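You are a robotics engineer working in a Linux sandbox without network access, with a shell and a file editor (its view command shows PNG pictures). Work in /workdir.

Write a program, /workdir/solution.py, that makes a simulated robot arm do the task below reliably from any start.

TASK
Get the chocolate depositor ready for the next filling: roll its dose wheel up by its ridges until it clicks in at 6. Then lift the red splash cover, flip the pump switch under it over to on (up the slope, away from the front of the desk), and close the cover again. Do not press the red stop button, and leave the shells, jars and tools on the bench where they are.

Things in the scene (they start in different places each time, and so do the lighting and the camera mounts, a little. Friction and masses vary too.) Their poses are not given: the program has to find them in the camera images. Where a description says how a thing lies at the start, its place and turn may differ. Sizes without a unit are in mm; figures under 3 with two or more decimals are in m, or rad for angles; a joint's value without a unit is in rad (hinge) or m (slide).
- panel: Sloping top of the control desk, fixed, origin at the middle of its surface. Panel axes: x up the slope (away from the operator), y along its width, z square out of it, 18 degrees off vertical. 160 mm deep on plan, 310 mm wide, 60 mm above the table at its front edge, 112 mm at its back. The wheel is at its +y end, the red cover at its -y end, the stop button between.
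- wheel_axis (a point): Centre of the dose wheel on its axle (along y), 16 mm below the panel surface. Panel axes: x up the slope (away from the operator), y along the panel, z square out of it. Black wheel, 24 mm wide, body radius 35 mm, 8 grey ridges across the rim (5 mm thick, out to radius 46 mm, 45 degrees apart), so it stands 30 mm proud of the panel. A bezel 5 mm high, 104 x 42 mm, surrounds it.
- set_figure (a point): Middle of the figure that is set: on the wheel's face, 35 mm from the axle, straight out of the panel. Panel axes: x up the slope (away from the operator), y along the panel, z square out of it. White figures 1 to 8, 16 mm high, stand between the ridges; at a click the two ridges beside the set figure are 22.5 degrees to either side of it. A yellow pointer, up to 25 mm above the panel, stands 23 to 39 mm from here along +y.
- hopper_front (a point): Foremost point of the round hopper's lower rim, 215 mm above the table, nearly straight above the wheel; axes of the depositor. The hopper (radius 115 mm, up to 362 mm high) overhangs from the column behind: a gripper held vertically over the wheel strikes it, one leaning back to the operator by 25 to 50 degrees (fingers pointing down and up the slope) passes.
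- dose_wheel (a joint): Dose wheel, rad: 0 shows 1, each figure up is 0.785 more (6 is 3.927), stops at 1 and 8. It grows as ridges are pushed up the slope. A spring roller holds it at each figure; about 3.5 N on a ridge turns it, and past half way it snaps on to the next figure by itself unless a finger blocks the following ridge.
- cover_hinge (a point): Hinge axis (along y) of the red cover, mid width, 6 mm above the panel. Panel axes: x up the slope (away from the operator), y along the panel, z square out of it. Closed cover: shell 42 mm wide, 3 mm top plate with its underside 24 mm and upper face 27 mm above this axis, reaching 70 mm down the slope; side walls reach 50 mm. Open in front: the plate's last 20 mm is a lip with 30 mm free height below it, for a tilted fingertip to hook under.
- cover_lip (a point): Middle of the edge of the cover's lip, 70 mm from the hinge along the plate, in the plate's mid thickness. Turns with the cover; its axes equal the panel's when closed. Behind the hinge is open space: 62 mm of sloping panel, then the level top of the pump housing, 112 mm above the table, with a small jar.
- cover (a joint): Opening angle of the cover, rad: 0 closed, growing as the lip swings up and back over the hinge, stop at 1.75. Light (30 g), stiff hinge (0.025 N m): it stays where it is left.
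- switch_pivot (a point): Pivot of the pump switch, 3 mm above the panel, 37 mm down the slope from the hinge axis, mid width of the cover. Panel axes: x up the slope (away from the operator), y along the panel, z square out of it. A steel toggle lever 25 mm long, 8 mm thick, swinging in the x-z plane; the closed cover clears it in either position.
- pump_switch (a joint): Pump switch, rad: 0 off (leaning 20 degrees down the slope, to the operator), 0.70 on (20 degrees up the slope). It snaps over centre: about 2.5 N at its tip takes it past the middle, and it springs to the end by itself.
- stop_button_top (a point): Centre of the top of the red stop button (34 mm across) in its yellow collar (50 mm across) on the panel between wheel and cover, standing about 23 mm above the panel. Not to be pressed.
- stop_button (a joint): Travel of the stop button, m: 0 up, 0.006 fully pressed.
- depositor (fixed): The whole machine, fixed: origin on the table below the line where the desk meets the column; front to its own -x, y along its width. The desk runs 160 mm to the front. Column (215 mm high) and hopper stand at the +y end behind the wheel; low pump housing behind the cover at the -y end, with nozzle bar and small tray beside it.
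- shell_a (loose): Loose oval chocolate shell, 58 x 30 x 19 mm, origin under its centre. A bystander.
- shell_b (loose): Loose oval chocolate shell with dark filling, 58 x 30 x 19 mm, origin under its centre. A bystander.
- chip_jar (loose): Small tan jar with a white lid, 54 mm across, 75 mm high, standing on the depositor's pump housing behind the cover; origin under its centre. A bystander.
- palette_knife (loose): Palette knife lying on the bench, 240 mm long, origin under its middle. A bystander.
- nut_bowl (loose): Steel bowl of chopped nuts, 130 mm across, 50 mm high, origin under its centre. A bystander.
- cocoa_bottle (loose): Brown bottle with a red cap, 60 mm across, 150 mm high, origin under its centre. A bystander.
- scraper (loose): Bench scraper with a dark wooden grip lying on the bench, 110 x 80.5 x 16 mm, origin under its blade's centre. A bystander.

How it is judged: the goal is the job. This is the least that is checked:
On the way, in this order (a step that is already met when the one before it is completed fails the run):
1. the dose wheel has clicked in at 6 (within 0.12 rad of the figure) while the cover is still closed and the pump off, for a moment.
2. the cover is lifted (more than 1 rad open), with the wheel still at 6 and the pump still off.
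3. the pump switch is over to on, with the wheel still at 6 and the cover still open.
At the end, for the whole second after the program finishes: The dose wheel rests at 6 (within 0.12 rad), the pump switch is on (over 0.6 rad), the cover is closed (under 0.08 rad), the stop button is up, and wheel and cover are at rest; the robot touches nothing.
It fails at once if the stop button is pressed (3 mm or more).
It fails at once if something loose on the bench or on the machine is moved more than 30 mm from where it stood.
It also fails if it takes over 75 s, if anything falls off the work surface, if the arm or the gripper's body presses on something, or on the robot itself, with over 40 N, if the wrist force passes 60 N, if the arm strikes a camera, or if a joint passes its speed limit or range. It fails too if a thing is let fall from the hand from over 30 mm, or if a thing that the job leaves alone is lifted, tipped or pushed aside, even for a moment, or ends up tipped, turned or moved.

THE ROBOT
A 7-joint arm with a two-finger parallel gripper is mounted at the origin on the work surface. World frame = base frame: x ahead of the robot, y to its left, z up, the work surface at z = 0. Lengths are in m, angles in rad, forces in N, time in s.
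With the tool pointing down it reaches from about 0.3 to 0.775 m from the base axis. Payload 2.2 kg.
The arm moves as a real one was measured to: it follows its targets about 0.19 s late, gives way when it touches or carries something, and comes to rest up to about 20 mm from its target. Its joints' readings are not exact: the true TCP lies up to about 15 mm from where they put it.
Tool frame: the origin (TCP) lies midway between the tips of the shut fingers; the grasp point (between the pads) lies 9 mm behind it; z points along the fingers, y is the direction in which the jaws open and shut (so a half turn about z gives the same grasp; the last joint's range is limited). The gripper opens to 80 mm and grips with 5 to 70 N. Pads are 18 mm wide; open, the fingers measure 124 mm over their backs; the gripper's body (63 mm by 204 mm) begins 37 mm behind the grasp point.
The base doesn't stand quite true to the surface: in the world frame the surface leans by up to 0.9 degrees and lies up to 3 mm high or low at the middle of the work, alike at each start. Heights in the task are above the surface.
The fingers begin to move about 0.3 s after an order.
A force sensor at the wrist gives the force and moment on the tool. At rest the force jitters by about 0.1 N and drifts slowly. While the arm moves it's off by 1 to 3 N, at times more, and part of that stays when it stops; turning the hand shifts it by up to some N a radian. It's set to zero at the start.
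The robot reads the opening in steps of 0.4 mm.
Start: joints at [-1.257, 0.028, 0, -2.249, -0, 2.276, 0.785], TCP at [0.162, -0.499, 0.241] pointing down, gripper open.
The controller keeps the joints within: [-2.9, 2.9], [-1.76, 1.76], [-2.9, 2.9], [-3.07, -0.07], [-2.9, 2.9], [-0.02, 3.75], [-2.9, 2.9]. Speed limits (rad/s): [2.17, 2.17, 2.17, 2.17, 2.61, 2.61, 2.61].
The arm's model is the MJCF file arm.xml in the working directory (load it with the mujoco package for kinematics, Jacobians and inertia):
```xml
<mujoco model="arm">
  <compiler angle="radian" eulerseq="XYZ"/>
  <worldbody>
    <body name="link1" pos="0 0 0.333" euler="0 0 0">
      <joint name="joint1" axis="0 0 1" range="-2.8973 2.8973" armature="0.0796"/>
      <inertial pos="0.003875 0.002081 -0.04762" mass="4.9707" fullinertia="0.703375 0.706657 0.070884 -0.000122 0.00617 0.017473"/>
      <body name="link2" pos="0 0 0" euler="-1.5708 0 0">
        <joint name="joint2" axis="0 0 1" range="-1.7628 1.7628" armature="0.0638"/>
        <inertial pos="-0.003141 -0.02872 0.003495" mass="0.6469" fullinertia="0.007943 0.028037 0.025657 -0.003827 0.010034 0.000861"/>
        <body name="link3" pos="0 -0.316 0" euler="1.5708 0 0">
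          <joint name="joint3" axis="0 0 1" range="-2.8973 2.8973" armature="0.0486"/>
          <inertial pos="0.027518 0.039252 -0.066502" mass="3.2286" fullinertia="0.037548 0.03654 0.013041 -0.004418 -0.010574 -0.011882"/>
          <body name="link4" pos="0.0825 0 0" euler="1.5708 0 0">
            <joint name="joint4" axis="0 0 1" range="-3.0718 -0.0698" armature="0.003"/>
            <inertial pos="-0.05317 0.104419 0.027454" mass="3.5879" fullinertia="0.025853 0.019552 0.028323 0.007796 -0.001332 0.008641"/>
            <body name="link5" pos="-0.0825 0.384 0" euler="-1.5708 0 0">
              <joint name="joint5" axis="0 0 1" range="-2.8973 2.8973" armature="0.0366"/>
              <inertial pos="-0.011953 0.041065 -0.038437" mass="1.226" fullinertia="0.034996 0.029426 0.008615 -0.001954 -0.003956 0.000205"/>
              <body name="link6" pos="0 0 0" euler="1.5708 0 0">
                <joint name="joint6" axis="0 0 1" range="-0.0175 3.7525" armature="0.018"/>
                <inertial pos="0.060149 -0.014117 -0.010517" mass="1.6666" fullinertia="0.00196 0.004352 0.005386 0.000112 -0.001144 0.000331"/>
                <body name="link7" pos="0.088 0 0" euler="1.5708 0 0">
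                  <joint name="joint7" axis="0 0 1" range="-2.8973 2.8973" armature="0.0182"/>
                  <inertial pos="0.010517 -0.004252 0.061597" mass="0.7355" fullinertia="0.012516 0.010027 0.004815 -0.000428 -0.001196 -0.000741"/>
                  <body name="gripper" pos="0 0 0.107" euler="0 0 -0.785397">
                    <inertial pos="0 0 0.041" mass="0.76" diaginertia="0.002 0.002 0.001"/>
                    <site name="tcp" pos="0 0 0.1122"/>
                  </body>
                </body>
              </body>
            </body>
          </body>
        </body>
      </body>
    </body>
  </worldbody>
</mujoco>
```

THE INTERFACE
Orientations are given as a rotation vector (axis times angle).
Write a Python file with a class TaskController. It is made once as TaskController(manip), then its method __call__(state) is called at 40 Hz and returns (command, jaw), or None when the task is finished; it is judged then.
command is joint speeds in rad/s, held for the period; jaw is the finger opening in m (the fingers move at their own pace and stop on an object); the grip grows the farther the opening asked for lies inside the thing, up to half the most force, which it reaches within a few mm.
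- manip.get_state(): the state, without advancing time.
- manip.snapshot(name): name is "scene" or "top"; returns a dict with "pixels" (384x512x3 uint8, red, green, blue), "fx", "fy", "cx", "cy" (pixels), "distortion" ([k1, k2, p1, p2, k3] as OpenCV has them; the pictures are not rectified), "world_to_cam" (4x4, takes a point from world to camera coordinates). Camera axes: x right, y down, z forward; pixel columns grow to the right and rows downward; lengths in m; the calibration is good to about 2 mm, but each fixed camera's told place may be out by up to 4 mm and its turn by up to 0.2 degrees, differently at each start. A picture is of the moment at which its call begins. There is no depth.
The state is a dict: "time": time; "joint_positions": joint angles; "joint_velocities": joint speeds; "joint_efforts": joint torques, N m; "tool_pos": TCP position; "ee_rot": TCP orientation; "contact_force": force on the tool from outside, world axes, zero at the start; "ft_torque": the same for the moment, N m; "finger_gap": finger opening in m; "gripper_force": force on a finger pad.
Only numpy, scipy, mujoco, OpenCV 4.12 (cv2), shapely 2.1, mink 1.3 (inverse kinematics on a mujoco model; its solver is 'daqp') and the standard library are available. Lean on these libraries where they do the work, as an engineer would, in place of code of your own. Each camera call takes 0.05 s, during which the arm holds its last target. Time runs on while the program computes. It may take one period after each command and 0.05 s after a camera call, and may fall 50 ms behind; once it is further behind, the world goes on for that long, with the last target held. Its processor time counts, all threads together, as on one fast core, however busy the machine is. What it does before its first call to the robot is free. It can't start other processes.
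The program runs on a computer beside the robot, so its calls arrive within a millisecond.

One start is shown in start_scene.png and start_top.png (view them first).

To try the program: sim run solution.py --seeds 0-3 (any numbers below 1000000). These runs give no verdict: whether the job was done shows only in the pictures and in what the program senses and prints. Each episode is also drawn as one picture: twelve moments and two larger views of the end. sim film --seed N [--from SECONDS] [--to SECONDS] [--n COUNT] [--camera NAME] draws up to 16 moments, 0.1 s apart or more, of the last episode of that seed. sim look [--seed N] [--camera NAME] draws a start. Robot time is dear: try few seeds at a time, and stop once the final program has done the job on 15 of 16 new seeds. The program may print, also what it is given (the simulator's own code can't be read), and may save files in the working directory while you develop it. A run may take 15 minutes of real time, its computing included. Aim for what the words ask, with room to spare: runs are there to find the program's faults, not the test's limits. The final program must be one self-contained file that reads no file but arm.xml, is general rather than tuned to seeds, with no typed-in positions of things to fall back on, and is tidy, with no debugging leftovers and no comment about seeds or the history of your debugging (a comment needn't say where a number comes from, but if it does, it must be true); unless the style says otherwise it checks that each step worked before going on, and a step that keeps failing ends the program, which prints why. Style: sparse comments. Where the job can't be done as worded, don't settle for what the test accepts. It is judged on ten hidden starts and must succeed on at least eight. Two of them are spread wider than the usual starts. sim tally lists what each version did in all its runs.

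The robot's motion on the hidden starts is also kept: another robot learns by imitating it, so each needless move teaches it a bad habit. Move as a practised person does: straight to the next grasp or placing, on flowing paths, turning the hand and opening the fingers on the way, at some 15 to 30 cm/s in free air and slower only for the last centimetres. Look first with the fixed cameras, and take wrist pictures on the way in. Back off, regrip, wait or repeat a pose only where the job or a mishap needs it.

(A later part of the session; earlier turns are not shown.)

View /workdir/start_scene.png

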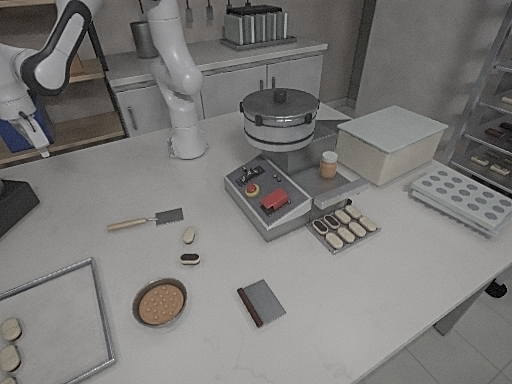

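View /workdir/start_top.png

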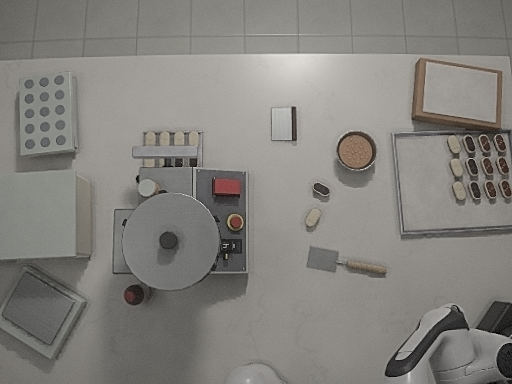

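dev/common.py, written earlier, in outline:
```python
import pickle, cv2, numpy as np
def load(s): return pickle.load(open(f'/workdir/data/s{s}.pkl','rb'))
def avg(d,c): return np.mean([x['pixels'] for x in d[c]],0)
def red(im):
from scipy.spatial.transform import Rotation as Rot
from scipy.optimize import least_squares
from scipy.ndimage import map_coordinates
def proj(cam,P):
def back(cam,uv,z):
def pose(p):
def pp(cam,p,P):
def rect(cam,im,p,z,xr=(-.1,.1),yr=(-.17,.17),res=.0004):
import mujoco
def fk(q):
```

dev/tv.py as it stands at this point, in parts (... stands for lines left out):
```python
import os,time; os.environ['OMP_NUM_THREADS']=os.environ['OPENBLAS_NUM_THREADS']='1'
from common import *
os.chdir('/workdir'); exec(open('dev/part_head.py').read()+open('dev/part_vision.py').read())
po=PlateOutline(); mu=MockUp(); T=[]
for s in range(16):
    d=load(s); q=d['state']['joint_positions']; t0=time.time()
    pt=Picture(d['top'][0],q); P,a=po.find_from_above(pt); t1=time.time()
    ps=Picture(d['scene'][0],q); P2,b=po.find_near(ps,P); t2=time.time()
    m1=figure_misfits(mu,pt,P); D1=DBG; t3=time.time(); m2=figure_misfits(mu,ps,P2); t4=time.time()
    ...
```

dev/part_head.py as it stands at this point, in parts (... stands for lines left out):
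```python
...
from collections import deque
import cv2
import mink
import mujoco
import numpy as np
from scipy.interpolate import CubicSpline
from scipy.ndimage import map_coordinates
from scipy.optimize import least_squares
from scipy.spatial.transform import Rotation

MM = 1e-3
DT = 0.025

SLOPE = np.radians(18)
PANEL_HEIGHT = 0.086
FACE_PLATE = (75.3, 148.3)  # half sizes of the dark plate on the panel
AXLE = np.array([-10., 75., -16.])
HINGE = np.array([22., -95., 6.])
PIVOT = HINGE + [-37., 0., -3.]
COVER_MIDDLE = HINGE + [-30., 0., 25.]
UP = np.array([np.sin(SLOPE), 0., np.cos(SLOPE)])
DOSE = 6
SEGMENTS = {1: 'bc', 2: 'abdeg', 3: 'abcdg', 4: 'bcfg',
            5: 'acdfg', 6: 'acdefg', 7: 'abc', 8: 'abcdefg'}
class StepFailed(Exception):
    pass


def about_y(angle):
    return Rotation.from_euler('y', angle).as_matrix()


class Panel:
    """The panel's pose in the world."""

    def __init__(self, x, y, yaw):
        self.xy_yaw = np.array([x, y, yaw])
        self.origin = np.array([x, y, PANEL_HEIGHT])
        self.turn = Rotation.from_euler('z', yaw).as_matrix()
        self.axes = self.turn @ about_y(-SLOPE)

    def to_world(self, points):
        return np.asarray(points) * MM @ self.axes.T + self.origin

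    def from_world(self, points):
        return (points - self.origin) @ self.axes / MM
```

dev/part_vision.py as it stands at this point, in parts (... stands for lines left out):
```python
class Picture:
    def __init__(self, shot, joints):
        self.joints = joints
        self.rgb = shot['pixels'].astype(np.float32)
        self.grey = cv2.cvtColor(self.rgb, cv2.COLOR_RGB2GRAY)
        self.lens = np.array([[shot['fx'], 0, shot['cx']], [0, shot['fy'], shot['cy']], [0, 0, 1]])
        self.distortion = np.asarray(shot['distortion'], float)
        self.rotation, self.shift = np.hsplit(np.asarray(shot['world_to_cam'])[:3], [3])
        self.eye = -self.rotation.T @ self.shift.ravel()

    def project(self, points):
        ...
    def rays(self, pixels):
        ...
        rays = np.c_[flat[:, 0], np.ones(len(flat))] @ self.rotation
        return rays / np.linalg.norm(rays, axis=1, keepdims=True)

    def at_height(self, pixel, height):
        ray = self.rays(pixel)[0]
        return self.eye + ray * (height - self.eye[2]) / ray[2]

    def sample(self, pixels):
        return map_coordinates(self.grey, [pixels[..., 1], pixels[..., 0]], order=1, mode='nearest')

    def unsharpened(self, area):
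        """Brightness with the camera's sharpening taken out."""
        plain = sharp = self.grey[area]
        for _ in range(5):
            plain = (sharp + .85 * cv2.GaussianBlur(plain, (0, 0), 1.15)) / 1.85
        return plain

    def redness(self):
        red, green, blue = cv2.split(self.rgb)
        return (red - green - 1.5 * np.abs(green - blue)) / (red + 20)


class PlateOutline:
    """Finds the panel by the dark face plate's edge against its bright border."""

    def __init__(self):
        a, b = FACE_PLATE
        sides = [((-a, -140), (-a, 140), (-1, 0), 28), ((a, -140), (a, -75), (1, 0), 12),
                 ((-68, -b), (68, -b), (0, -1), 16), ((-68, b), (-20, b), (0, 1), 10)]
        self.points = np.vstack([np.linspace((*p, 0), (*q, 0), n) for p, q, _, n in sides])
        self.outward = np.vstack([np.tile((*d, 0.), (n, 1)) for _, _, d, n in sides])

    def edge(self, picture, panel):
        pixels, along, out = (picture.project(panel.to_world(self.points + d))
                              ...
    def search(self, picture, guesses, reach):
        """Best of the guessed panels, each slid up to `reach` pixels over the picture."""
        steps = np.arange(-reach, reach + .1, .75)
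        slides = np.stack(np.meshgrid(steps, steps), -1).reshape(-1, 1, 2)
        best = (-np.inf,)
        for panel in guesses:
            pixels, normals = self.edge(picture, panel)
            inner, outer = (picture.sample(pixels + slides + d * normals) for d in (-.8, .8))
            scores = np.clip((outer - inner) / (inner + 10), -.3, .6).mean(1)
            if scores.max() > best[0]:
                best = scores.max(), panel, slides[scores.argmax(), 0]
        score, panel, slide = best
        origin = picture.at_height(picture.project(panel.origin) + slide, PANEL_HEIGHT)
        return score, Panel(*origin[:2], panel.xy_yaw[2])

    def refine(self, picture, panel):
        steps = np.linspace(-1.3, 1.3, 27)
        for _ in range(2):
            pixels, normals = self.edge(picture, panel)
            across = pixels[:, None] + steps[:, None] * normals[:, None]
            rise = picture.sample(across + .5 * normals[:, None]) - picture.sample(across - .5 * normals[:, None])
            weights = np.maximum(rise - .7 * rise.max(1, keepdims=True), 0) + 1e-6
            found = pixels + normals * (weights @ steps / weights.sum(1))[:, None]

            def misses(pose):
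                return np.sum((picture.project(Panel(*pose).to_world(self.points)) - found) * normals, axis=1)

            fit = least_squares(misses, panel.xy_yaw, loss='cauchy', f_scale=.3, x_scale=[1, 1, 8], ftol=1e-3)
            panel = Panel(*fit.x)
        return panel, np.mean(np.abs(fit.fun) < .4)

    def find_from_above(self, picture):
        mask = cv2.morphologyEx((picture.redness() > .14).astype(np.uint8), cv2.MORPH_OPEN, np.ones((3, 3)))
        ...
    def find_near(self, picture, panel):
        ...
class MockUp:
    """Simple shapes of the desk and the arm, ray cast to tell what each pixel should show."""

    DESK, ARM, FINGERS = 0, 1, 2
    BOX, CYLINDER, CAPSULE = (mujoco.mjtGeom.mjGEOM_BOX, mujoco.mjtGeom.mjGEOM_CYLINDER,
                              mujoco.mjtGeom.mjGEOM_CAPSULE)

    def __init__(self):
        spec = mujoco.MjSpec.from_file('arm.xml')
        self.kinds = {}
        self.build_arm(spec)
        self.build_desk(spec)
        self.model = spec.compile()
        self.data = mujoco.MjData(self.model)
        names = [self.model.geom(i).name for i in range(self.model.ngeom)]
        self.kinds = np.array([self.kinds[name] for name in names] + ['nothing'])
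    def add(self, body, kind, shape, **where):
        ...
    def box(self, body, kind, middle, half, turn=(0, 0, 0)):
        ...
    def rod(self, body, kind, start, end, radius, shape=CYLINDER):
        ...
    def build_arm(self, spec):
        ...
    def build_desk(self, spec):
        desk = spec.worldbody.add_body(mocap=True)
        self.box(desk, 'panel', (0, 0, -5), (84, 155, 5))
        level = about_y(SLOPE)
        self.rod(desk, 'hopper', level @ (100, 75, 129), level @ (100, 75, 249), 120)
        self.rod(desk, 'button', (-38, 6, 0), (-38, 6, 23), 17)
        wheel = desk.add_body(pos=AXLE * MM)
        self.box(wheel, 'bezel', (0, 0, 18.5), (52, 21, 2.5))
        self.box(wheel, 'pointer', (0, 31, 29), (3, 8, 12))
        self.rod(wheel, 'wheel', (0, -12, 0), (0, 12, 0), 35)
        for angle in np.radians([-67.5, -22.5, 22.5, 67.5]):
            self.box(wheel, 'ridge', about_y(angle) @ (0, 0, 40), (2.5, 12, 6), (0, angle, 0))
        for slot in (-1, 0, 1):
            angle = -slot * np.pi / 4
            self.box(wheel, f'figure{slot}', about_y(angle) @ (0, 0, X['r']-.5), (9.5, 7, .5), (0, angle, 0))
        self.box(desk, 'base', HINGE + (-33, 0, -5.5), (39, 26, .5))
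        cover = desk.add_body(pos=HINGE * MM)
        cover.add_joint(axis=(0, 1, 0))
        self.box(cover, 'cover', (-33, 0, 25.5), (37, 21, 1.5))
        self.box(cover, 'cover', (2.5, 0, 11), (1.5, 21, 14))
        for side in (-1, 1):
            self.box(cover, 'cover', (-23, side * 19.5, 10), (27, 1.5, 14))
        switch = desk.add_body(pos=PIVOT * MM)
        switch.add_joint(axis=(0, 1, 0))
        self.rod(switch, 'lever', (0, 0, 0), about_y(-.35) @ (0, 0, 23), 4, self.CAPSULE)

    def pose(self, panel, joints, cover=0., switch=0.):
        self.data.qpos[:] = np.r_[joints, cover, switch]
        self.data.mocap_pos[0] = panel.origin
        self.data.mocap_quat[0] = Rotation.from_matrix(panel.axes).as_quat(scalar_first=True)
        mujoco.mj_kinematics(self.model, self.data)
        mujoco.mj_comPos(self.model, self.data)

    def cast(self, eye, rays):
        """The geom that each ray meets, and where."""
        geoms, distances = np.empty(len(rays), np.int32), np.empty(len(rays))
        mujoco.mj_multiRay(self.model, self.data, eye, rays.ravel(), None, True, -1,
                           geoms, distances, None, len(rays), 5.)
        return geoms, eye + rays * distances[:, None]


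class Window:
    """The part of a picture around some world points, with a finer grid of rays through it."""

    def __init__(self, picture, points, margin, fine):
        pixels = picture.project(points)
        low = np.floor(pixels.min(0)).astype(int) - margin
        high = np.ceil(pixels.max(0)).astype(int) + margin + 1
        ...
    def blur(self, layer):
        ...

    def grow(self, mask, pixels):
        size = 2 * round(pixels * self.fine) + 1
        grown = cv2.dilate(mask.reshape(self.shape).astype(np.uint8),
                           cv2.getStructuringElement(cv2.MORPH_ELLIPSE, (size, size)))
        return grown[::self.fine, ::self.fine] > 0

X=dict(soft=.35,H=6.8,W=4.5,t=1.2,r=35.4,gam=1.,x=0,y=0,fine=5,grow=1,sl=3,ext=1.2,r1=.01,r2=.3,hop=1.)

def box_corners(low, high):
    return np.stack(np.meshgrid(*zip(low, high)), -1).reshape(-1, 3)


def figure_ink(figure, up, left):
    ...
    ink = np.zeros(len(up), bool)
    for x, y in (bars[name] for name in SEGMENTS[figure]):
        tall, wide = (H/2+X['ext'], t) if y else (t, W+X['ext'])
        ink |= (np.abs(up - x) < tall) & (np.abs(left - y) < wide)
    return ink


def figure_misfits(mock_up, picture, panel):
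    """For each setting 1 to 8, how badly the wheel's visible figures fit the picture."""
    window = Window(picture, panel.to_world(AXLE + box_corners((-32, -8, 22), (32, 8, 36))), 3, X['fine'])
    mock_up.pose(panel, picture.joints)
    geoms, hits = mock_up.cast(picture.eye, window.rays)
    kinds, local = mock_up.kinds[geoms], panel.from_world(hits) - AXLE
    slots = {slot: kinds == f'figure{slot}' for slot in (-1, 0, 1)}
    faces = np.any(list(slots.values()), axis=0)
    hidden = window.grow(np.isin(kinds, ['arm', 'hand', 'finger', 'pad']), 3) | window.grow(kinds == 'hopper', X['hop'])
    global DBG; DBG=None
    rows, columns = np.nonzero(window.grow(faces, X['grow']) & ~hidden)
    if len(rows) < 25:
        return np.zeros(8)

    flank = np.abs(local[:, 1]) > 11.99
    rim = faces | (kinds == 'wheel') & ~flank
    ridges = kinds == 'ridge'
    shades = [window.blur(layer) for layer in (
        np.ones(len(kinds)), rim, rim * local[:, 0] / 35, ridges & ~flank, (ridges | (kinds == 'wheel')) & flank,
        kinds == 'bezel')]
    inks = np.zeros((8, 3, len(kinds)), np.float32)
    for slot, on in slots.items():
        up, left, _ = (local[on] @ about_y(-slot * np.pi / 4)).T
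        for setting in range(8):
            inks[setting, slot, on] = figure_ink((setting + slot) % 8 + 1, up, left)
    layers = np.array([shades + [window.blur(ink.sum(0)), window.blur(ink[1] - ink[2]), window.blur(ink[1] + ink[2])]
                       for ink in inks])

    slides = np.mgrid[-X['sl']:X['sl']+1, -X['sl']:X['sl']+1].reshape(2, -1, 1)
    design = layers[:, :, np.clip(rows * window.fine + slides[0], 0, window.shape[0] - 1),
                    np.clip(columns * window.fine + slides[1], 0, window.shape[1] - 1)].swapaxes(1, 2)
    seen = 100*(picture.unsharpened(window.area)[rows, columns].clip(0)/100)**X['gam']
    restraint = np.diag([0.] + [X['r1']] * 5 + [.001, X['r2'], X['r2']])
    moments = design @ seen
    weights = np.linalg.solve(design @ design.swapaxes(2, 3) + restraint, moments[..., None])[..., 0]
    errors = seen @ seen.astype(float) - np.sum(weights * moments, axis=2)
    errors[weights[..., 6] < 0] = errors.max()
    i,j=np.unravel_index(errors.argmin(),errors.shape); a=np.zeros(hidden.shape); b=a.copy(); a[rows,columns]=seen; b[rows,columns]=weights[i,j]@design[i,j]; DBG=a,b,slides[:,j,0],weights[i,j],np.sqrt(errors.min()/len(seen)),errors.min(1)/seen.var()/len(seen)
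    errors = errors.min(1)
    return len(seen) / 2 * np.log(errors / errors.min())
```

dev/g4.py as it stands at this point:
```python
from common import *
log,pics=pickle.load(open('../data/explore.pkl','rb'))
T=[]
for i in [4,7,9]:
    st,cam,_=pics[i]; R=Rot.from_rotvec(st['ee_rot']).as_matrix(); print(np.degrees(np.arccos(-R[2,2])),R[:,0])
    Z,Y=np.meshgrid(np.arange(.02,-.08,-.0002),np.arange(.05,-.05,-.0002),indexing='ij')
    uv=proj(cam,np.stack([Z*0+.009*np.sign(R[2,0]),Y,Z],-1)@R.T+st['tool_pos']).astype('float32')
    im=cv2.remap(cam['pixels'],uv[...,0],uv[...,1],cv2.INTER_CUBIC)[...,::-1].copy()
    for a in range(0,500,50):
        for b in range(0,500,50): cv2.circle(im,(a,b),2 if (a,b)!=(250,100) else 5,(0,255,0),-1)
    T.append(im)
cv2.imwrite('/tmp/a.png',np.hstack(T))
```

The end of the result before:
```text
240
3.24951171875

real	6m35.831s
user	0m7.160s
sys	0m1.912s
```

```bash
cd /workdir/dev; python - <<'E'
s=open('part_head.py').read()
a=s.index("    def __init__(self, x, y, yaw)"); b=s.index("    def to_world")
s=s[:a]+'''    def __init__(self, x, y, yaw, rise=0., tilt_x=0., tilt_y=0.):
        self.pose = np.array([x, y, yaw, rise, tilt_x, tilt_y])
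        self.origin = np.array([x, y, PANEL_HEIGHT + rise])
        self.turn = Rotation.from_euler('XYZ', [tilt_x, tilt_y, yaw]).as_matrix()
        self.axes = self.turn @ LEVEL.T

'''+s[b:]
s=s.replace("class Panel:","LEVEL = about_y(SLOPE)\n\n\nclass Panel:").replace("75.3, 148.3","76., 149.")
open('part_head.py','w').write(s)
s=open('part_vision.py').read()
s=s.replace("xy_yaw[2]","pose[2]")
a=s.index("    def unsharpened"); b=s.index("    def redness")
s=s[:a]+s[b:]
s=s.replace('''        self.grey = cv2.cvtColor(self.rgb, cv2.COLOR_RGB2GRAY)
''','''        self.grey = sharp = cv2.cvtColor(self.rgb, cv2.COLOR_RGB2GRAY)
        for _ in range(4):  # takes out the camera's sharpening
            self.grey = (sharp + .85 * cv2.GaussianBlur(self.grey, (7, 7), 1.15)) / 1.85
        self.light = (self.grey / 100) ** 2
''')
s=s.replace('''    def sample(self, pixels):
        return map_coordinates(self.grey, [pixels[..., 1], pixels[..., 0]], order=1, mode='nearest')

''','')
s=s.replace("class PlateOutline:",'''def sample(image, pixels):
    return map_coordinates(image, [pixels[..., 1], pixels[..., 0]], order=1, mode='nearest')


class PlateOutline:''')
s=s.replace("picture.sample(pixels +","sample(picture.grey, pixels +").replace("rise = picture.sample(across + .5 * normals[:, None]) - picture.sample(across - .5 * normals[:, None])","inner, outer = (sample(picture.light, across + d * normals[:, None]) for d in (-.5, .5))\n            rise = outer - inner")
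s=s.replace('''    def __init__(self):
        a, b = FACE_PLATE
        sides = [((-a, -140), (-a, 140), (-1, 0), 28), ((a, -140), (a, -75), (1, 0), 12),
                 ((-68, -b), (68, -b), (0, -1), 16), ((-68, b), (-20, b), (0, 1), 10)]''','''    def __init__(self, back_to, side_to):
        a, b = FACE_PLATE
        sides = [((-a, -140), (-a, 140), (-1, 0), 36), ((a, -140), (a, back_to), (1, 0), 16),
                 ((-68, -b), (68, -b), (0, -1), 18), ((-68, b), (side_to, b), (0, 1), 18)]''')
s=s.replace('''                return np.sum((picture.project(Panel(*pose).to_world(self.points)) - found) * normals, axis=1)
''','''                drawn = picture.project(Panel(*pose).to_world(self.points))
                return np.r_[np.sum((drawn - found) * normals, axis=1), pose[3:] * X['prior']]
''').replace("panel.xy_yaw, loss='cauchy', f_scale=.3, x_scale=[1, 1, 8]","panel.pose, loss='soft_l1', f_scale=.2, x_scale='jac'")
s=s.replace("100*(picture.unsharpened(window.area)[rows, columns].clip(0)/100)**X['gam']","picture.light[window.area][rows, columns]\n    trust = (seen / seen.mean() + X['c']) ** -X['pw']\n    trust /= trust.mean()\n    seen, design = seen * trust, design * trust")
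s=s.replace("soft=.35,H=6.8,W=4.5,t=1.2,r=35.4,gam=1.,","prior=np.array([40,25,25]),c=.5,pw=.5,soft=.35,H=6.5,W=4.2,t=1.5,r=35.8,")
s=s.replace("        level = about_y(SLOPE)\n","").replace("level @","LEVEL @")
open('part_vision.py','w').write(s)
E
cat > ds.py <<'E'
import os,time; os.environ['OMP_NUM_THREADS']=os.environ['OPENBLAS_NUM_THREADS']='1'
from common import *
os.chdir('/workdir'); exec(open('dev/part_head.py').read()+open('dev/part_vision.py').read())
pa,pb=PlateOutline(-75,-20),PlateOutline(60,50)
def build():
    C=[]; nom={}
    for c in ('top','scene'):
        W=[load(s)[c][0]['world_to_cam'] for s in range(16)]; R=Rot.from_matrix([w[:3,:3] for w in W]).mean().as_matrix(); e=np.mean([-w[:3,:3].T@w[:3,3] for w in W],0)
        nom[c]=dict(load(0)[c][0],world_to_cam=np.c_[R,-R@e])
    q=load(0)['state']['joint_positions']
    for s in range(120):
        if s<16: d=load(s); sh=[d[c][0] for c in ('top','scene')]; X['prior']=np.array([40,25,25])
        else: sh=[dict(nom[c],pixels=cv2.imread(f'looks/{c}_{s}.png')[...,::-1].copy()) for c in ('top','scene')]; X['prior']=np.array([8,8,8])
        pt,ps=Picture(sh[0],q),Picture(sh[1],q); P,a=pa.find_from_above(pt)
        if P is None: print(s,'none'); C.append(None); continue
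        if s<16: P2,b=pb.find_near(ps,P)
        else: P2,b=pb.refine(ps,pb.refine(ps,pb.search(ps,[Panel(*P.pose[:2],P.pose[2]+y) for y in np.radians(np.arange(-6,7,1.5))],24)[1])[0])
        if s<16 or min(a,b)<.8: print(s,P.pose,(P2.pose-P.pose*[1,1,1,0,0,0]),a,b)
        C.append(((sh[0],P.pose,a),(sh[1],P2.pose,b)))
    pickle.dump((C,q),open('data/ds.pkl','wb'))
    A=np.array([c[0][1] for c in C if c]); print(A.min(0),A.max(0))
if __name__=='__main__': build()
E
python ds.py; cat > tv3.py <<'E'
from ds import *
import ds
C0,q=pickle.load(open('data/ds.pkl','rb')); C=[[(Picture(sh,q),Panel(*p)) for sh,p,a in c] for c in C0]
def allm():
    mu=MockUp(); out=[];dbg=[]
    for c in C:
        r=[];d=[]
        for k in (0,1): r.append(figure_misfits(mu,*c[k])); d.append(ds.DBG)
        out.append(r); dbg.append(d)
    return np.array(out),dbg
def marg(m,g): return np.delete(m,g).min()-m[g]
if __name__=='__main__':
    m,dbg=allm(); tr=m.sum(1)[:,:5].argmin(1); print(np.bincount(tr+1))
    for s in range(120):
        a=[marg(x,tr[s]) for x in (m[s,0],m[s,1],m[s].sum(0))]
        if a[2]<8 or tr[s] in (0,4): print(s,tr[s]+1,np.round(a),m[s,0].round(),m[s,1].round(),round(C0[s][1][2],2))
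    for k in (0,1): S=np.array([d[k][2] for d in dbg if d[k]]); print(S.mean(0),S.std(0))
    pickle.dump(tr,open('data/truth.pkl','wb'))
E
python tv3.py
```

```text
0 [ 0.5289  0.1533  1.3554 -0.0053  0.0049  0.0016] [-0.0115  0.0011  0.0016 -0.0007  0.0013  0.0049] 0.989010989010989 0.978021978021978
1 [ 0.6022  0.0922  1.2323 -0.0119  0.0073 -0.0025] [-0.0031 -0.0047  0.0022 -0.0077  0.0117  0.0029] 0.978021978021978 0.967032967032967
2 [ 0.5831  0.0212  1.3911 -0.0049  0.0118 -0.0034] [-0.014   0.0049  0.0036 -0.0082  0.0124  0.0104] 0.967032967032967 1.0
3 [ 0.6072 -0.0123  1.7973 -0.0044  0.0089 -0.0001] [-0.0068  0.0056  0.007  -0.007   0.0055  0.0048] 0.967032967032967 1.0
4 [ 0.5125  0.0276  1.1095 -0.0107  0.0113 -0.0017] [-0.002   0.0014  0.0051  0.0002  0.0138 -0.0017] 0.978021978021978 0.978021978021978
5 [ 0.5299 -0.0091  1.6951 -0.0099  0.0138  0.0002] [-0.0054  0.0008  0.0106 -0.0047 -0.003   0.0116] 0.989010989010989 1.0
6 [ 0.5037  0.1212  1.6192 -0.0045 -0.0049  0.0049] [0.0023 0.0005 0.0027 0.0012 0.0035 0.0003] 0.989010989010989 0.978021978021978
7 [ 0.6023  0.1154  1.7855 -0.0045  0.0087  0.004 ] [-0.004   0.0046 -0.0019 -0.0028  0.0087  0.0025] 0.967032967032967 0.9560439560439561
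8 [ 0.5489  0.1321  1.8721 -0.0037 -0.0001  0.    ] [ 0.0023 -0.0005  0.006  -0.0027 -0.0065 -0.0032] 0.989010989010989 0.989010989010989
9 [ 0.5343  0.0741  1.7971 -0.0063  0.012  -0.0027] [-0.0116  0.0015  0.0098 -0.0018 -0.0013  0.0062] 0.989010989010989 0.978021978021978
10 [ 0.5741  0.0269  1.5028 -0.0084  0.0091 -0.001 ] [-0.0045  0.0059  0.0057 -0.0061  0.0031  0.0016] 0.989010989010989 0.9560439560439561
11 [ 0.4874  0.1483  1.1485 -0.0086  0.0036 -0.0003] [-0.0035  0.0002  0.0011 -0.0056  0.0179 -0.0039] 1.0 0.8901098901098901
12 [ 0.5727  0.1824  1.5576 -0.0067  0.0057 -0.0034] [-0.0039  0.      0.0026 -0.0078 -0.0071 -0.0058] 0.978021978021978 0.989010989010989
13 [ 0.52    0.1363  1.7861 -0.0046  0.019  -0.0022] [-0.0064 -0.0005  0.0003 -0.0017 -0.0094 -0.0067] 0.989010989010989 0.945054945054945
14 [ 0.5292 -0.0381  1.7589 -0.005  -0.0012  0.0005] [-0.0045  0.001   0.0022 -0.006   0.005  -0.0006] 1.0 1.0
15 [ 0.5298  0.0033  1.4921 -0.0065  0.0037  0.0025] [-0.0059  0.0009  0.0003 -0.0083  0.008   0.0041] 0.967032967032967 0.978021978021978
19 [ 0.5822  0.1328  1.4037 -0.0068  0.0194  0.002 ] [ 0.0151 -0.0149 -0.0192 -0.016  -0.0783 -0.0088] 0.978021978021978 0.7582417582417582
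26 [ 0.5472  0.1012  1.9095 -0.015  -0.0067 -0.0145] [ 0.0378  0.0464  0.0237 -0.0127  0.0355 -0.0042] 0.989010989010989 0.6593406593406593
27 [ 0.6164  0.1285  1.8805 -0.0111  0.0027 -0.0183] [ 0.0482  0.0364 -0.0349 -0.0155 -0.0168 -0.0093] 0.967032967032967 0.7362637362637363
28 [ 0.5878  0.0293  1.6062 -0.0143 -0.0176  0.0034] [ 0.0115 -0.0043  0.013  -0.0041  0.0015 -0.0036] 0.9560439560439561 0.7582417582417582
48 [ 0.5494 -0.0344  1.8433  0.0073  0.0129 -0.0096] [ 0.0542  0.0467 -0.0127 -0.0083 -0.0415  0.0342] 0.989010989010989 0.7142857142857143
53 [ 0.572   0.176   1.7008  0.0105  0.0211 -0.031 ] [ 0.0608 -0.0373 -0.0368  0.0064 -0.1098 -0.0338] 1.0 0.6923076923076923
54 [ 0.5787  0.0336  1.1893 -0.0049  0.0328 -0.0329] [ 0.0341 -0.0386  0.0056  0.0005  0.0506 -0.049 ] 0.989010989010989 0.6923076923076923
56 [ 0.5963  0.0155  1.7921 -0.0149  0.0042 -0.017 ] [ 0.0318  0.0009  0.0161 -0.0173 -0.0135  0.0102] 0.978021978021978 0.7362637362637363
69 [ 0.5166  0.161   1.5184 -0.0087 -0.0189 -0.0014] [ 0.0289  0.0055  0.0379 -0.0449  0.057   0.0291] 1.0 0.7472527472527473
73 [ 0.5216 -0.0567  1.9125 -0.0146  0.0237 -0.0609] [-0.0058  0.0188  0.0076  0.0079 -0.0141  0.0107] 0.7802197802197802 1.0
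81 [ 0.532  -0.0268  1.7664 -0.0075 -0.0043  0.0006] [ 0.047   0.0328 -0.0354 -0.0274  0.0072  0.041 ] 0.989010989010989 0.7252747252747253
82 [ 0.5173  0.1054  1.8038  0.0006 -0.0145 -0.0252] [ 0.0945  0.0032  0.0574 -0.002  -0.1218 -0.0253] 1.0 0.5934065934065934
83 [ 0.5458 -0.0089  1.2493  0.002  -0.009  -0.0099] [ 0.0324 -0.0148 -0.0354  0.0044  0.0623 -0.0436] 1.0 0.6483516483516484
84 [ 0.621   0.1139  1.3837 -0.0056  0.0189 -0.0246] [ 0.0275 -0.0217  0.0067 -0.0259  0.0673 -0.0109] 0.989010989010989 0.6373626373626373
101 [ 0.4971  0.1046  1.3183  0.0158 -0.0027 -0.0098] [ 0.0414  0.0124 -0.0507 -0.0318 -0.0433  0.0311] 0.989010989010989 0.7032967032967034
102 [ 0.548   0.1525  1.4057 -0.0221 -0.0053  0.0027] [ 0.0275 -0.0259  0.0028 -0.0345  0.0579 -0.0028] 1.0 0.6703296703296703
[ 0.474  -0.0657  1.0687 -0.0221 -0.0232 -0.0824] [0.6393 0.1955 2.0163 0.0228 0.0545 0.0255]
[ 0  3 42 36 33  6]
3 5 [0. 0. 0.] [0. 0. 0. 0. 0. 0. 0. 0.] [2. 0. 4. 1. 0. 3. 2. 4.] 1.0
20 5 [0. 1. 1.] [0. 0. 0. 0. 0. 0. 0. 0.] [16.  4.  5.  1.  0.  3. 20.  4.] 0.9
26 1 [2. 1. 2.] [ 0. 26. 26.  8. 21. 28.  2. 28.] [ 0.  1. 21.  2.  3. 21.  1.  4.] 0.66
32 4 [ 2. -2.  5.] [3. 5. 7. 0. 6. 8. 2. 8.] [10. 10. 11.  2.  0. 13.  9. 14.] 0.9
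37 3 [0. 6. 6.] [0. 0. 0. 0. 0. 0. 0. 0.] [ 8. 13.  0. 12. 10. 17.  6. 20.] 0.95
39 5 [ 1. -4.  1.] [2. 2. 4. 1. 0. 8. 1. 8.] [4. 3. 3. 4. 4. 2. 4. 0.] 0.86
43 3 [0. 2. 2.] [0. 0. 0. 0. 0. 0. 0. 0.] [18. 12.  0. 11.  2. 13. 14. 15.] 0.85
44 4 [-1.  3.  7.] [8. 0. 3. 1. 4. 9. 4. 9.] [25. 20. 18.  0.  3. 23. 18. 24.] 0.86
45 3 [0. 6. 6.] [0. 0. 0. 0. 0. 0. 0. 0.] [16. 17.  0. 24. 20. 21.  6. 20.] 0.95
48 1 [0. 0. 0.] [0. 0. 0. 0. 0. 0. 0. 0.] [ 0.  1.  5.  1.  6. 17.  0.  6.] 0.71
53 5 [2. 1. 3.] [11. 11. 10.  2.  0. 20.  9. 20.] [2. 1. 1. 1. 0. 3. 1. 2.] 0.69
54 2 [ 5. -6.  5.] [25.  0.  7. 23.  5. 10. 24. 10.] [ 0.  6.  4.  7.  7. 28.  1. 28.] 0.69
56 3 [ 0. -1. -1.] [0. 0. 0. 0. 0. 0. 0. 0.] [3. 6. 1. 5. 3. 6. 0. 6.] 0.74
60 2 [  3. -10.   1.] [23.  0.  3. 19.  7.  7. 21.  7.] [ 0. 10.  8.  4. 10. 10.  3.  9.] 0.82
62 2 [-0. -0. -0.] [0. 0. 0. 0. 0. 0. 1. 0.] [4. 0. 2. 4. 2. 1. 3. 0.] 0.95
67 2 [0. 0. 0.] [0. 0. 0. 0. 0. 0. 0. 0.] [2. 0. 0. 1. 0. 0. 1. 0.] 1.0
70 2 [0. 0. 1.] [5. 0. 1. 6. 0. 0. 6. 0.] [2. 0. 1. 2. 1. 0. 1. 1.] 0.99
81 1 [0. 1. 1.] [0. 0. 0. 0. 0. 0. 0. 0.] [0. 1. 1. 2. 1. 3. 1. 3.] 0.73
83 5 [ 2. -1.  2.] [30.  2. 11. 29.  0. 14. 29. 14.] [2. 1. 0. 1. 1. 0. 2. 0.] 0.65
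115 2 [-6.  5.  2.] [ 0.  6. 11.  5.  3. 12.  3. 12.] [15.  0.  9.  7.  5.  8. 10.  5.] 0.89
116 5 [-1.  0.  0.] [1. 0. 0. 1. 1. 0. 1. 0.] [2. 1. 1. 2. 0. 1. 0. 1.] 0.97
118 4 [-1.  0. -1.] [ 1. 18. 18.  1. 13. 22.  0. 22.] [ 1. 10.  2.  0.  8.  6.  0. 11.] 0.99
[-0.8526  0.7895] [1.1514 1.1956]
[-0.625   0.0833] [1.761  1.6911]
```

```bash
cd /workdir/dev; cat > tv4.py <<'E'
from tv3 import *
import sys
T=[]
for s in map(int,sys.argv[1:]):
    r=[]
    for pic,P in C[s]:
        u=pic.project(P.to_world(AXLE+[0,0,30])).astype(int); cr=pic.rgb[u[1]-14:u[1]+14,u[0]-16:u[0]+16,::-1]
        im=cv2.resize(cr*1.5,None,fx=10,fy=10,interpolation=0).clip(0,255).astype('uint8')
        for v in pic.project(P.to_world(AXLE+box_corners((-52,-21,21),(52,21,21)))): cv2.circle(im,tuple(((v-u+[16.5,14.5])*10).astype(int)),2,(0,255,0),-1)
        cv2.putText(im,str(s),(5,20),0,.7,(0,255,255)); r.append(im)
    T.append(np.hstack(r))
cv2.imwrite('/tmp/a.png',np.vstack([np.hstack(T[i:i+3]) for i in range(0,len(T),3)]))
E
python tv4.py 3 62 67 70 116 118 20 39 43 32 115 60
```

View /tmp/a.png

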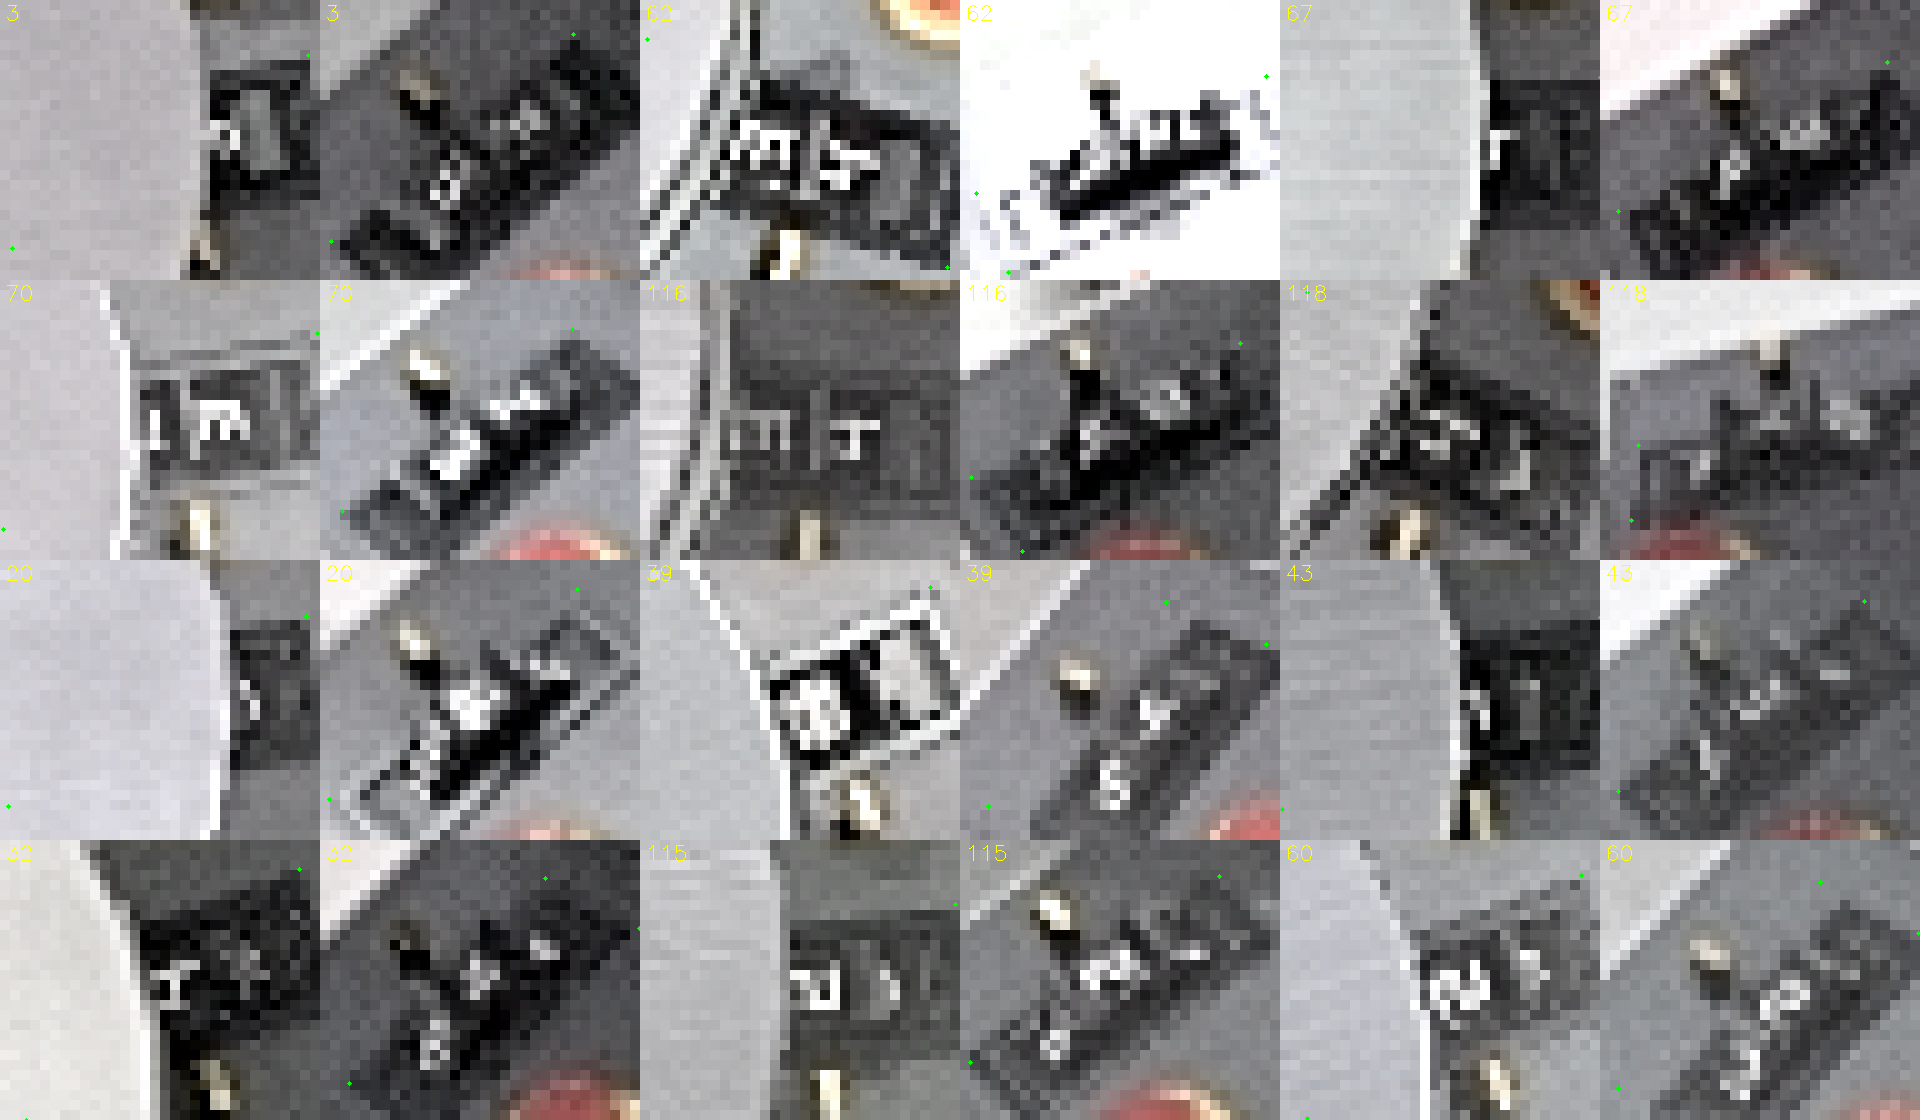

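```bash
cd /workdir/dev; python - <<'E'
s=open('part_head.py').read()
s=s.replace("76., 149.","75.6, 148.4").replace("DOSE = 6\n","CLICK = np.pi / 4\nDOSE = 6\n")
open('part_head.py','w').write(s)
s=open('part_vision.py').read()
a=s.index("        wheel = desk.add_body"); b=s.index("        self.box(desk, 'base'")
s=s[:a]+'''        self.box(desk, 'bezel', AXLE + (0, 0, 18.5), (52, 21, 2.5))
        self.box(desk, 'pointer', AXLE + (0, 31, 29), (3, 8, 12))
        wheel = desk.add_body(pos=AXLE * MM)
        wheel.add_joint(axis=(0, 1, 0))
        self.rod(wheel, 'wheel', (0, -12, 0), (0, 12, 0), 35)
        for angle in CLICK * np.array([-1.5, -.5, .5, 1.5]):
            self.box(wheel, 'ridge', about_y(angle) @ (0, 0, 40), (2.5, 12, 6), (0, angle, 0))
        for slot in (-1, 0, 1):
            self.box(wheel, f'figure{slot}', about_y(-slot * CLICK) @ (0, 0, X['r']-.5), (8.5, 6, .5), (0, -slot * CLICK, 0))
'''+s[b:]
s=s.replace("joints, cover=0., switch=0.)","joints, wheel=0., cover=0., switch=0.)").replace("np.r_[joints, cover, switch]","np.r_[joints, wheel, cover, switch]")
a=s.index("    def cast("); b=s.index("class Window")
s=s[:a]+'''    def cast(self, eye, rays):
        """The kind of part that each ray meets, where, and the surface normal there."""
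        geoms, distances, normals = np.empty(len(rays), np.int32), np.empty(len(rays)), np.empty(rays.shape)
        mujoco.mj_multiRay(self.model, self.data, eye, rays.ravel(), None, True, -1,
                           geoms, distances, normals.ravel(), len(rays), 5.)
        return self.kinds[geoms], eye + rays * distances[:, None], normals


'''+s[b:]
a=s.index("def figure_misfits")
s=s[:a]+'''PHASES = np.radians(np.arange(-22.5, 22, 3.75))

def figure_misfits(mock_up, picture, panel):
    global DBG; DBG=None
    window = Window(picture, panel.to_world(AXLE + box_corners((-33, -7, 22), (33, 7, 36))), 2, X['fine'])
    band = hidden = False
    for phase in (0, -CLICK / 2):
        mock_up.pose(panel, picture.joints, wheel=phase)
        kinds, _, _ = mock_up.cast(picture.eye, window.rays)
        band = band | window.grow(np.char.startswith(kinds, 'figure'), X['grow'])
    hidden = window.grow(np.isin(kinds, ['arm', 'hand', 'finger', 'pad']), 3) | window.grow(kinds == 'hopper', X['hop'])
    rows, columns = np.nonzero(band & ~hidden)
    misfits = np.zeros((len(PHASES), 8))
    if len(rows) < 30:
        return misfits
    seen = picture.light[window.area][rows, columns]
    trust = (seen / seen.mean() + X['c']) ** -X['pw']
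    trust /= trust.mean()
    seen = (seen * trust).astype(float)
    slides = np.mgrid[-X['sl']:X['sl']+1, -X['sl']:X['sl']+1].reshape(2, -1, 1)
    rows = np.clip(rows * window.fine + slides[0], 0, window.shape[0] - 1)
    columns = np.clip(columns * window.fine + slides[1], 0, window.shape[1] - 1)
    restraint = np.diag([0.] + [X['r1']] * 8 + [.001, X['r2'], X['r2']])
    sl=[]
    for i, phase in enumerate(PHASES):
        mock_up.pose(panel, picture.joints, wheel=phase)
        kinds, hits, normals = mock_up.cast(picture.eye, window.rays)
        local, (nx, ny, nz) = panel.from_world(hits) - AXLE, (normals @ panel.axes).T
        inks = np.zeros((8, len(kinds)), np.float32)
        rim = kinds == 'wheel'
        for slot in (-1, 0, 1):
            on = kinds == f'figure{slot}'
            rim |= on
            up, left, _ = (local[on] @ about_y(phase - slot * CLICK)).T
            for setting in range(8):
                inks[setting, on] = figure_ink((setting + slot) % 8 + 1, up, left)
        ridges = kinds == 'ridge'
        flank = (rim | ridges) & (np.abs(ny) > .9)
        shades = [np.ones(len(kinds)), flank, kinds == 'bezel']
        shades += [(part & ~flank) * term for part in (rim, ridges) for term in (1, nx, nz)]
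        shades = [window.blur(layer)[rows, columns] for layer in shades]
        design = np.array([shades + [window.blur(ink * term)[rows, columns] for term in (1, nx, 2 * nx ** 2)]
                           for ink in inks]).swapaxes(1, 2) * trust
        moments = design @ seen
        weights = np.linalg.solve(design @ design.swapaxes(2, 3) + restraint, moments[..., None])[..., 0]
        errors = seen @ seen - np.sum(weights * moments, axis=2)
        errors[weights[..., -3] < 0] = errors.max()
        errors *= np.exp(X['sp'] * (slides ** 2).sum(0).ravel() / len(seen))
        misfits[i] = errors.min(1); sl.append(errors.argmin(1))
    i,j=np.unravel_index(misfits.argmin(),misfits.shape); DBG=0,0,slides[:,sl[i][j],0],0,0,misfits/seen.var()/len(seen)
    return len(seen) / 2 * np.log(misfits / misfits.min())


'''
s=s.replace("fine=5,grow=1,sl=3","fine=4,grow=1,sl=2,sp=.5").replace("r1=.01,r2=.3","r1=.02,r2=.1")
open('part_vision.py','w').write(s)
s=open('ds.py').read()
s=s.replace("""else: P2,b=pb.refine(ps,pb.refine(ps,pb.search(ps,[Panel(*P.pose[:2],P.pose[2]+y) for y in np.radians(np.arange(-6,7,1.5))],24)[1])[0])""","""else:
            c=[]
            for z in (-.05,-.025,0,.025,.05):
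                W=sh[1]['world_to_cam'].copy(); W[2,3]+=z; sh2=dict(sh[1],world_to_cam=W); ps=Picture(sh2,q)
                P2=pb.search(ps,[Panel(*P.pose[:2],P.pose[2]+y) for y in np.radians(np.arange(-6,7,1.5))],24)[1]
                for i in range(3): P2,b=pb.refine(ps,P2)
                c.append((b,P2,sh2))
            b,P2,sh[1]=max(c,key=lambda x:x[0])""").replace("if s<16 or min","if min")
open('ds.py','w').write(s)
E
python ds.py; cat > tv3.py <<'E'
from ds import *
import ds
from multiprocessing import Pool
C0,q=pickle.load(open('data/ds.pkl','rb')); C=[[(Picture(sh,q),Panel(*p)) for sh,p,a in c] for c in C0]
def one(a):
    s,x=a; X.update(x); mu=MockUp(); r=[];d=[]
    for k in (0,1): r.append(figure_misfits(mu,*C[s][k])); d.append(ds.DBG)
    return r,d
def allm(S=range(120)):
    with Pool(4) as p: o=p.map(one,[(s,dict(X)) for s in S])
    return np.array([x[0] for x in o]),[x[1] for x in o]
ANG=PHASES[:,None]/CLICK+np.arange(1,9)
def marg(m,g): k=abs(ANG-g)<.26; return m[~k].min()-m[k].min()
if __name__=='__main__':
    t=time.time(); m,dbg=allm(); print((time.time()-t)*4/240); tr=np.array([ANG.ravel()[x.argmin()] for x in m.sum(1)]); print(np.sort(tr).round(2))
    for s in range(120):
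        a=[marg(x,tr[s]) for x in (m[s,0],m[s,1],m[s].sum(0))]
        if a[2]<8 or a[1]<3 or not 1.9<tr[s]<4.1: print(s,tr[s].round(2),np.round(a),[ANG.ravel()[x.argmin()].round(2) for x in m[s]],round(C0[s][1][2],2))
    for k in (0,1): S=np.array([d[k][2] for d in dbg if d[k]]); print(S.mean(0),S.std(0))
    pickle.dump(tr,open('data/truth.pkl','wb'))
E
python tv3.py
```

```text
73 [ 0.5209 -0.0564  1.9104 -0.0096  0.0187 -0.0666] [-0.0022  0.0173  0.0093  0.0105 -0.0129  0.0104] 0.7802197802197802 1.0
[ 0.474  -0.0655  1.0682 -0.0162 -0.0264 -0.0762] [0.6382 0.1946 2.016  0.029  0.0498 0.027 ]
0.1328119436899821
[1.   2.   2.   2.   2.   2.   2.   2.   2.   2.   2.   2.   2.   2.   2.   2.   2.   2.   2.   2.   2.   2.   2.   2.   2.   2.   2.   2.   2.   2.   2.
 2.   2.   2.   2.08 2.08 2.08 2.08 2.08 2.08 2.08 2.5  2.5  3.   3.   3.   3.   3.   3.   3.   3.   3.   3.   3.   3.   3.   3.   3.   3.   3.   3.   3.
 3.   3.   3.   3.   3.   3.   3.   3.   3.   3.   3.   3.   3.   3.   3.   3.   3.5  3.5  3.5  4.   4.   4.   4.   4.   4.   4.   4.   4.   4.   4.   4.
 4.   4.   4.   4.   4.   4.   4.   4.   4.   4.   4.   4.   4.   4.   4.   4.   4.   4.   4.   4.   4.   4.   4.   4.   4.08 4.08 4.08]
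6 4.0 [32.  2. 40.] [np.float64(4.0), np.float64(4.0)] 0.98
26 4.0 [-12.  15.   7.] [np.float64(1.0), np.float64(4.0)] 0.99
29 2.0 [18.  2. 23.] [np.float64(2.0), np.float64(2.0)] 0.98
35 2.0 [27.  3. 30.] [np.float64(2.0), np.float64(2.0)] 0.99
37 3.0 [0. 3. 3.] [np.float64(0.5), np.float64(3.0)] 0.99
40 2.0 [15.  2. 19.] [np.float64(2.0), np.float64(1.92)] 0.99
45 3.0 [0. 2. 2.] [np.float64(0.5), np.float64(3.0)] 0.95
58 4.0 [52. -2. 58.] [np.float64(4.0), np.float64(5.0)] 0.92
59 3.0 [-0.  7.  6.] [np.float64(2.0), np.float64(3.0)] 0.97
62 3.5 [36.  0. 37.] [np.float64(3.5), np.float64(3.42)] 0.95
90 4.0 [ 37. -13.  34.] [np.float64(4.0), np.float64(5.0)] 0.85
118 1.0 [-2. -1.  1.] [np.float64(4.08), np.float64(4.0)] 0.99
[-0.5149  0.1287] [0.8159 1.0499]
[-1.225  -0.3417] [0.7796 0.8215]
```

```bash
cd /workdir/dev; python - <<'E'
s=open('part_vision.py').read()
s=s.replace("np.radians(np.arange(-22.5, 22, 3.75))","np.radians([-22.5, 0])")
s=s.replace("    global DBG; DBG=None\n    window","    global DBG; DBG=None\n    panel=Panel(*panel.pose); panel.origin=panel.to_world([X['x'],X['y'],X['z']])\n    window").replace("x=0,y=0,","x=0,y=0,z=0,")
open('part_vision.py','w').write(s)
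E
cat > tv5.py <<'E'
from tv3 import *
tr=(pickle.load(open('data/truth.pkl','rb'))*2).round()/2; tr[118]=4
def ev():
    m,dbg=allm(); E=[np.log(d[5][abs(ANG-tr[s])<.1][0]) for s in range(120) for d in dbg[s] if d]
    G=np.array([[marg(x,tr[s]) for x in (m[s,0],m[s,1],m[s].sum(0))] for s in range(120)])
    return np.mean(E),np.log1p(np.exp(-(G-4)/4)).mean(0)@[.5,1,1],G.mean(0),np.sort(G[:,1])[:4],np.sort(G[:,2])[:4]
b=ev(); print(b)
for obj,ks in [(0,dict(z=.5,x=.4,y=.4,soft=.05,H=.3,W=.3,t=.2,r=.4)),(1,dict(pw=.25,c=.25,r1=3.,r2=3.,sp=2.,grow=.5,hop=.5,soft=.05))]:
  for k,st in ks.items():
    for sg in (1,-1):
        n=0
        while True:
            o=X[k]; X[k]=o*st**sg if k in('r1','r2','sp') else o+sg*st
            e=ev() if X[k]>0 or k in 'xyz' else (9,9)
            if e[obj]<b[obj]-.002: b=e; n+=1
            else: X[k]=o; break
        if n: break
    print(k,X[k],b,flush=True)
print(X)
E
time python tv5.py
```

```text
(np.float64(-0.8711199793988533), np.float64(0.5935319590695822), array([12.7932, 20.4277, 35.4125]), array([-13.1424,  -1.9041,   0.4557,   1.4392]), array([-1.3759,  1.9077,  2.9073,  6.4371]))
z -3.0 (np.float64(-0.9627278403568896), np.float64(0.555622828643487), array([13.7821, 21.3447, 37.2982]), array([-22.0597,  -2.8494,   0.7298,   2.1381]), array([2.8222, 3.7666, 4.9506, 6.148 ]))
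x 0 (np.float64(-0.9627278403568896), np.float64(0.555622828643487), array([13.7821, 21.3447, 37.2982]), array([-22.0597,  -2.8494,   0.7298,   2.1381]), array([2.8222, 3.7666, 4.9506, 6.148 ]))
y 0 (np.float64(-0.9627278403568896), np.float64(0.555622828643487), array([13.7821, 21.3447, 37.2982]), array([-22.0597,  -2.8494,   0.7298,   2.1381]), array([2.8222, 3.7666, 4.9506, 6.148 ]))
soft 0.35 (np.float64(-0.9627278403568896), np.float64(0.555622828643487), array([13.7821, 21.3447, 37.2982]), array([-22.0597,  -2.8494,   0.7298,   2.1381]), array([2.8222, 3.7666, 4.9506, 6.148 ]))
H 6.5 (np.float64(-0.9627278403568896), np.float64(0.555622828643487), array([13.7821, 21.3447, 37.2982]), array([-22.0597,  -2.8494,   0.7298,   2.1381]), array([2.8222, 3.7666, 4.9506, 6.148 ]))
W 4.2 (np.float64(-0.9627278403568896), np.float64(0.555622828643487), array([13.7821, 21.3447, 37.2982]), array([-22.0597,  -2.8494,   0.7298,   2.1381]), array([2.8222, 3.7666, 4.9506, 6.148 ]))
t 1.3 (np.float64(-0.965654623576288), np.float64(0.5414847538119346), array([13.896 , 21.4908, 37.6552]), array([-19.6492,  -3.6278,   2.6842,   2.7151]), array([2.2013, 4.9001, 6.1801, 7.4431]))
r 36.199999999999996 (np.float64(-0.98277213125294), np.float64(0.506577260112212), array([14.9866, 21.9546, 39.535 ]), array([-17.2796,  -2.5283,   1.0487,   2.4101]), array([4.3669, 5.745 , 7.9386, 8.9393]))
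pw 0.5 (np.float64(-0.98277213125294), np.float64(0.506577260112212), array([14.9866, 21.9546, 39.535 ]), array([-17.2796,  -2.5283,   1.0487,   2.4101]), array([4.3669, 5.745 , 7.9386, 8.9393]))
c 0.5 (np.float64(-0.98277213125294), np.float64(0.506577260112212), array([14.9866, 21.9546, 39.535 ]), array([-17.2796,  -2.5283,   1.0487,   2.4101]), array([4.3669, 5.745 , 7.9386, 8.9393]))
r1 0.02 (np.float64(-0.98277213125294), np.float64(0.506577260112212), array([14.9866, 21.9546, 39.535 ]), array([-17.2796,  -2.5283,   1.0487,   2.4101]), array([4.3669, 5.745 , 7.9386, 8.9393]))
r2 0.03333333333333333 (np.float64(-0.9993415766009432), np.float64(0.5041105538609211), array([15.0128, 22.1211, 39.7174]), array([-17.9821,  -2.2769,   1.1265,   2.1487]), array([4.7568, 5.7934, 7.6497, 9.2306]))
sp 0.5 (np.float64(-0.9993415766009432), np.float64(0.5041105538609211), array([15.0128, 22.1211, 39.7174]), array([-17.9821,  -2.2769,   1.1265,   2.1487]), array([4.7568, 5.7934, 7.6497, 9.2306]))
grow 2.0 (np.float64(-0.9527611375030718), np.float64(0.49120849604687167), array([19.4627, 27.2954, 50.1168]), array([-14.9038,  -2.0952,   3.0076,   3.3928]), array([4.2195, 6.7569, 8.8574, 9.5813]))
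hop 0.5 (np.float64(-0.9483148853206153), np.float64(0.4274355908357074), array([22.6971, 27.2954, 53.2952]), array([-14.9038,  -2.0952,   3.0076,   3.3928]), array([ 4.2195,  8.8574,  9.0162, 12.6649]))
soft 0.35 (np.float64(-0.9483148853206153), np.float64(0.4274355908357074), array([22.6971, 27.2954, 53.2952]), array([-14.9038,  -2.0952,   3.0076,   3.3928]), array([ 4.2195,  8.8574,  9.0162, 12.6649]))
{'prior': array([40, 25, 25]), 'c': 0.5, 'pw': 0.5, 'soft': 0.35, 'H': 6.5, 'W': 4.2, 't': 1.3, 'r': 36.199999999999996, 'x': 0, 'y': 0, 'z': -3.0, 'fine': 4, 'grow': 2.0, 'sl': 2, 'sp': 0.5, 'ext': 1.2, 'r1': 0.02, 'r2': 0.03333333333333333, 'hop': 0.5}

real	2m20.115s
user	7m29.987s
sys	0m21.169s
```

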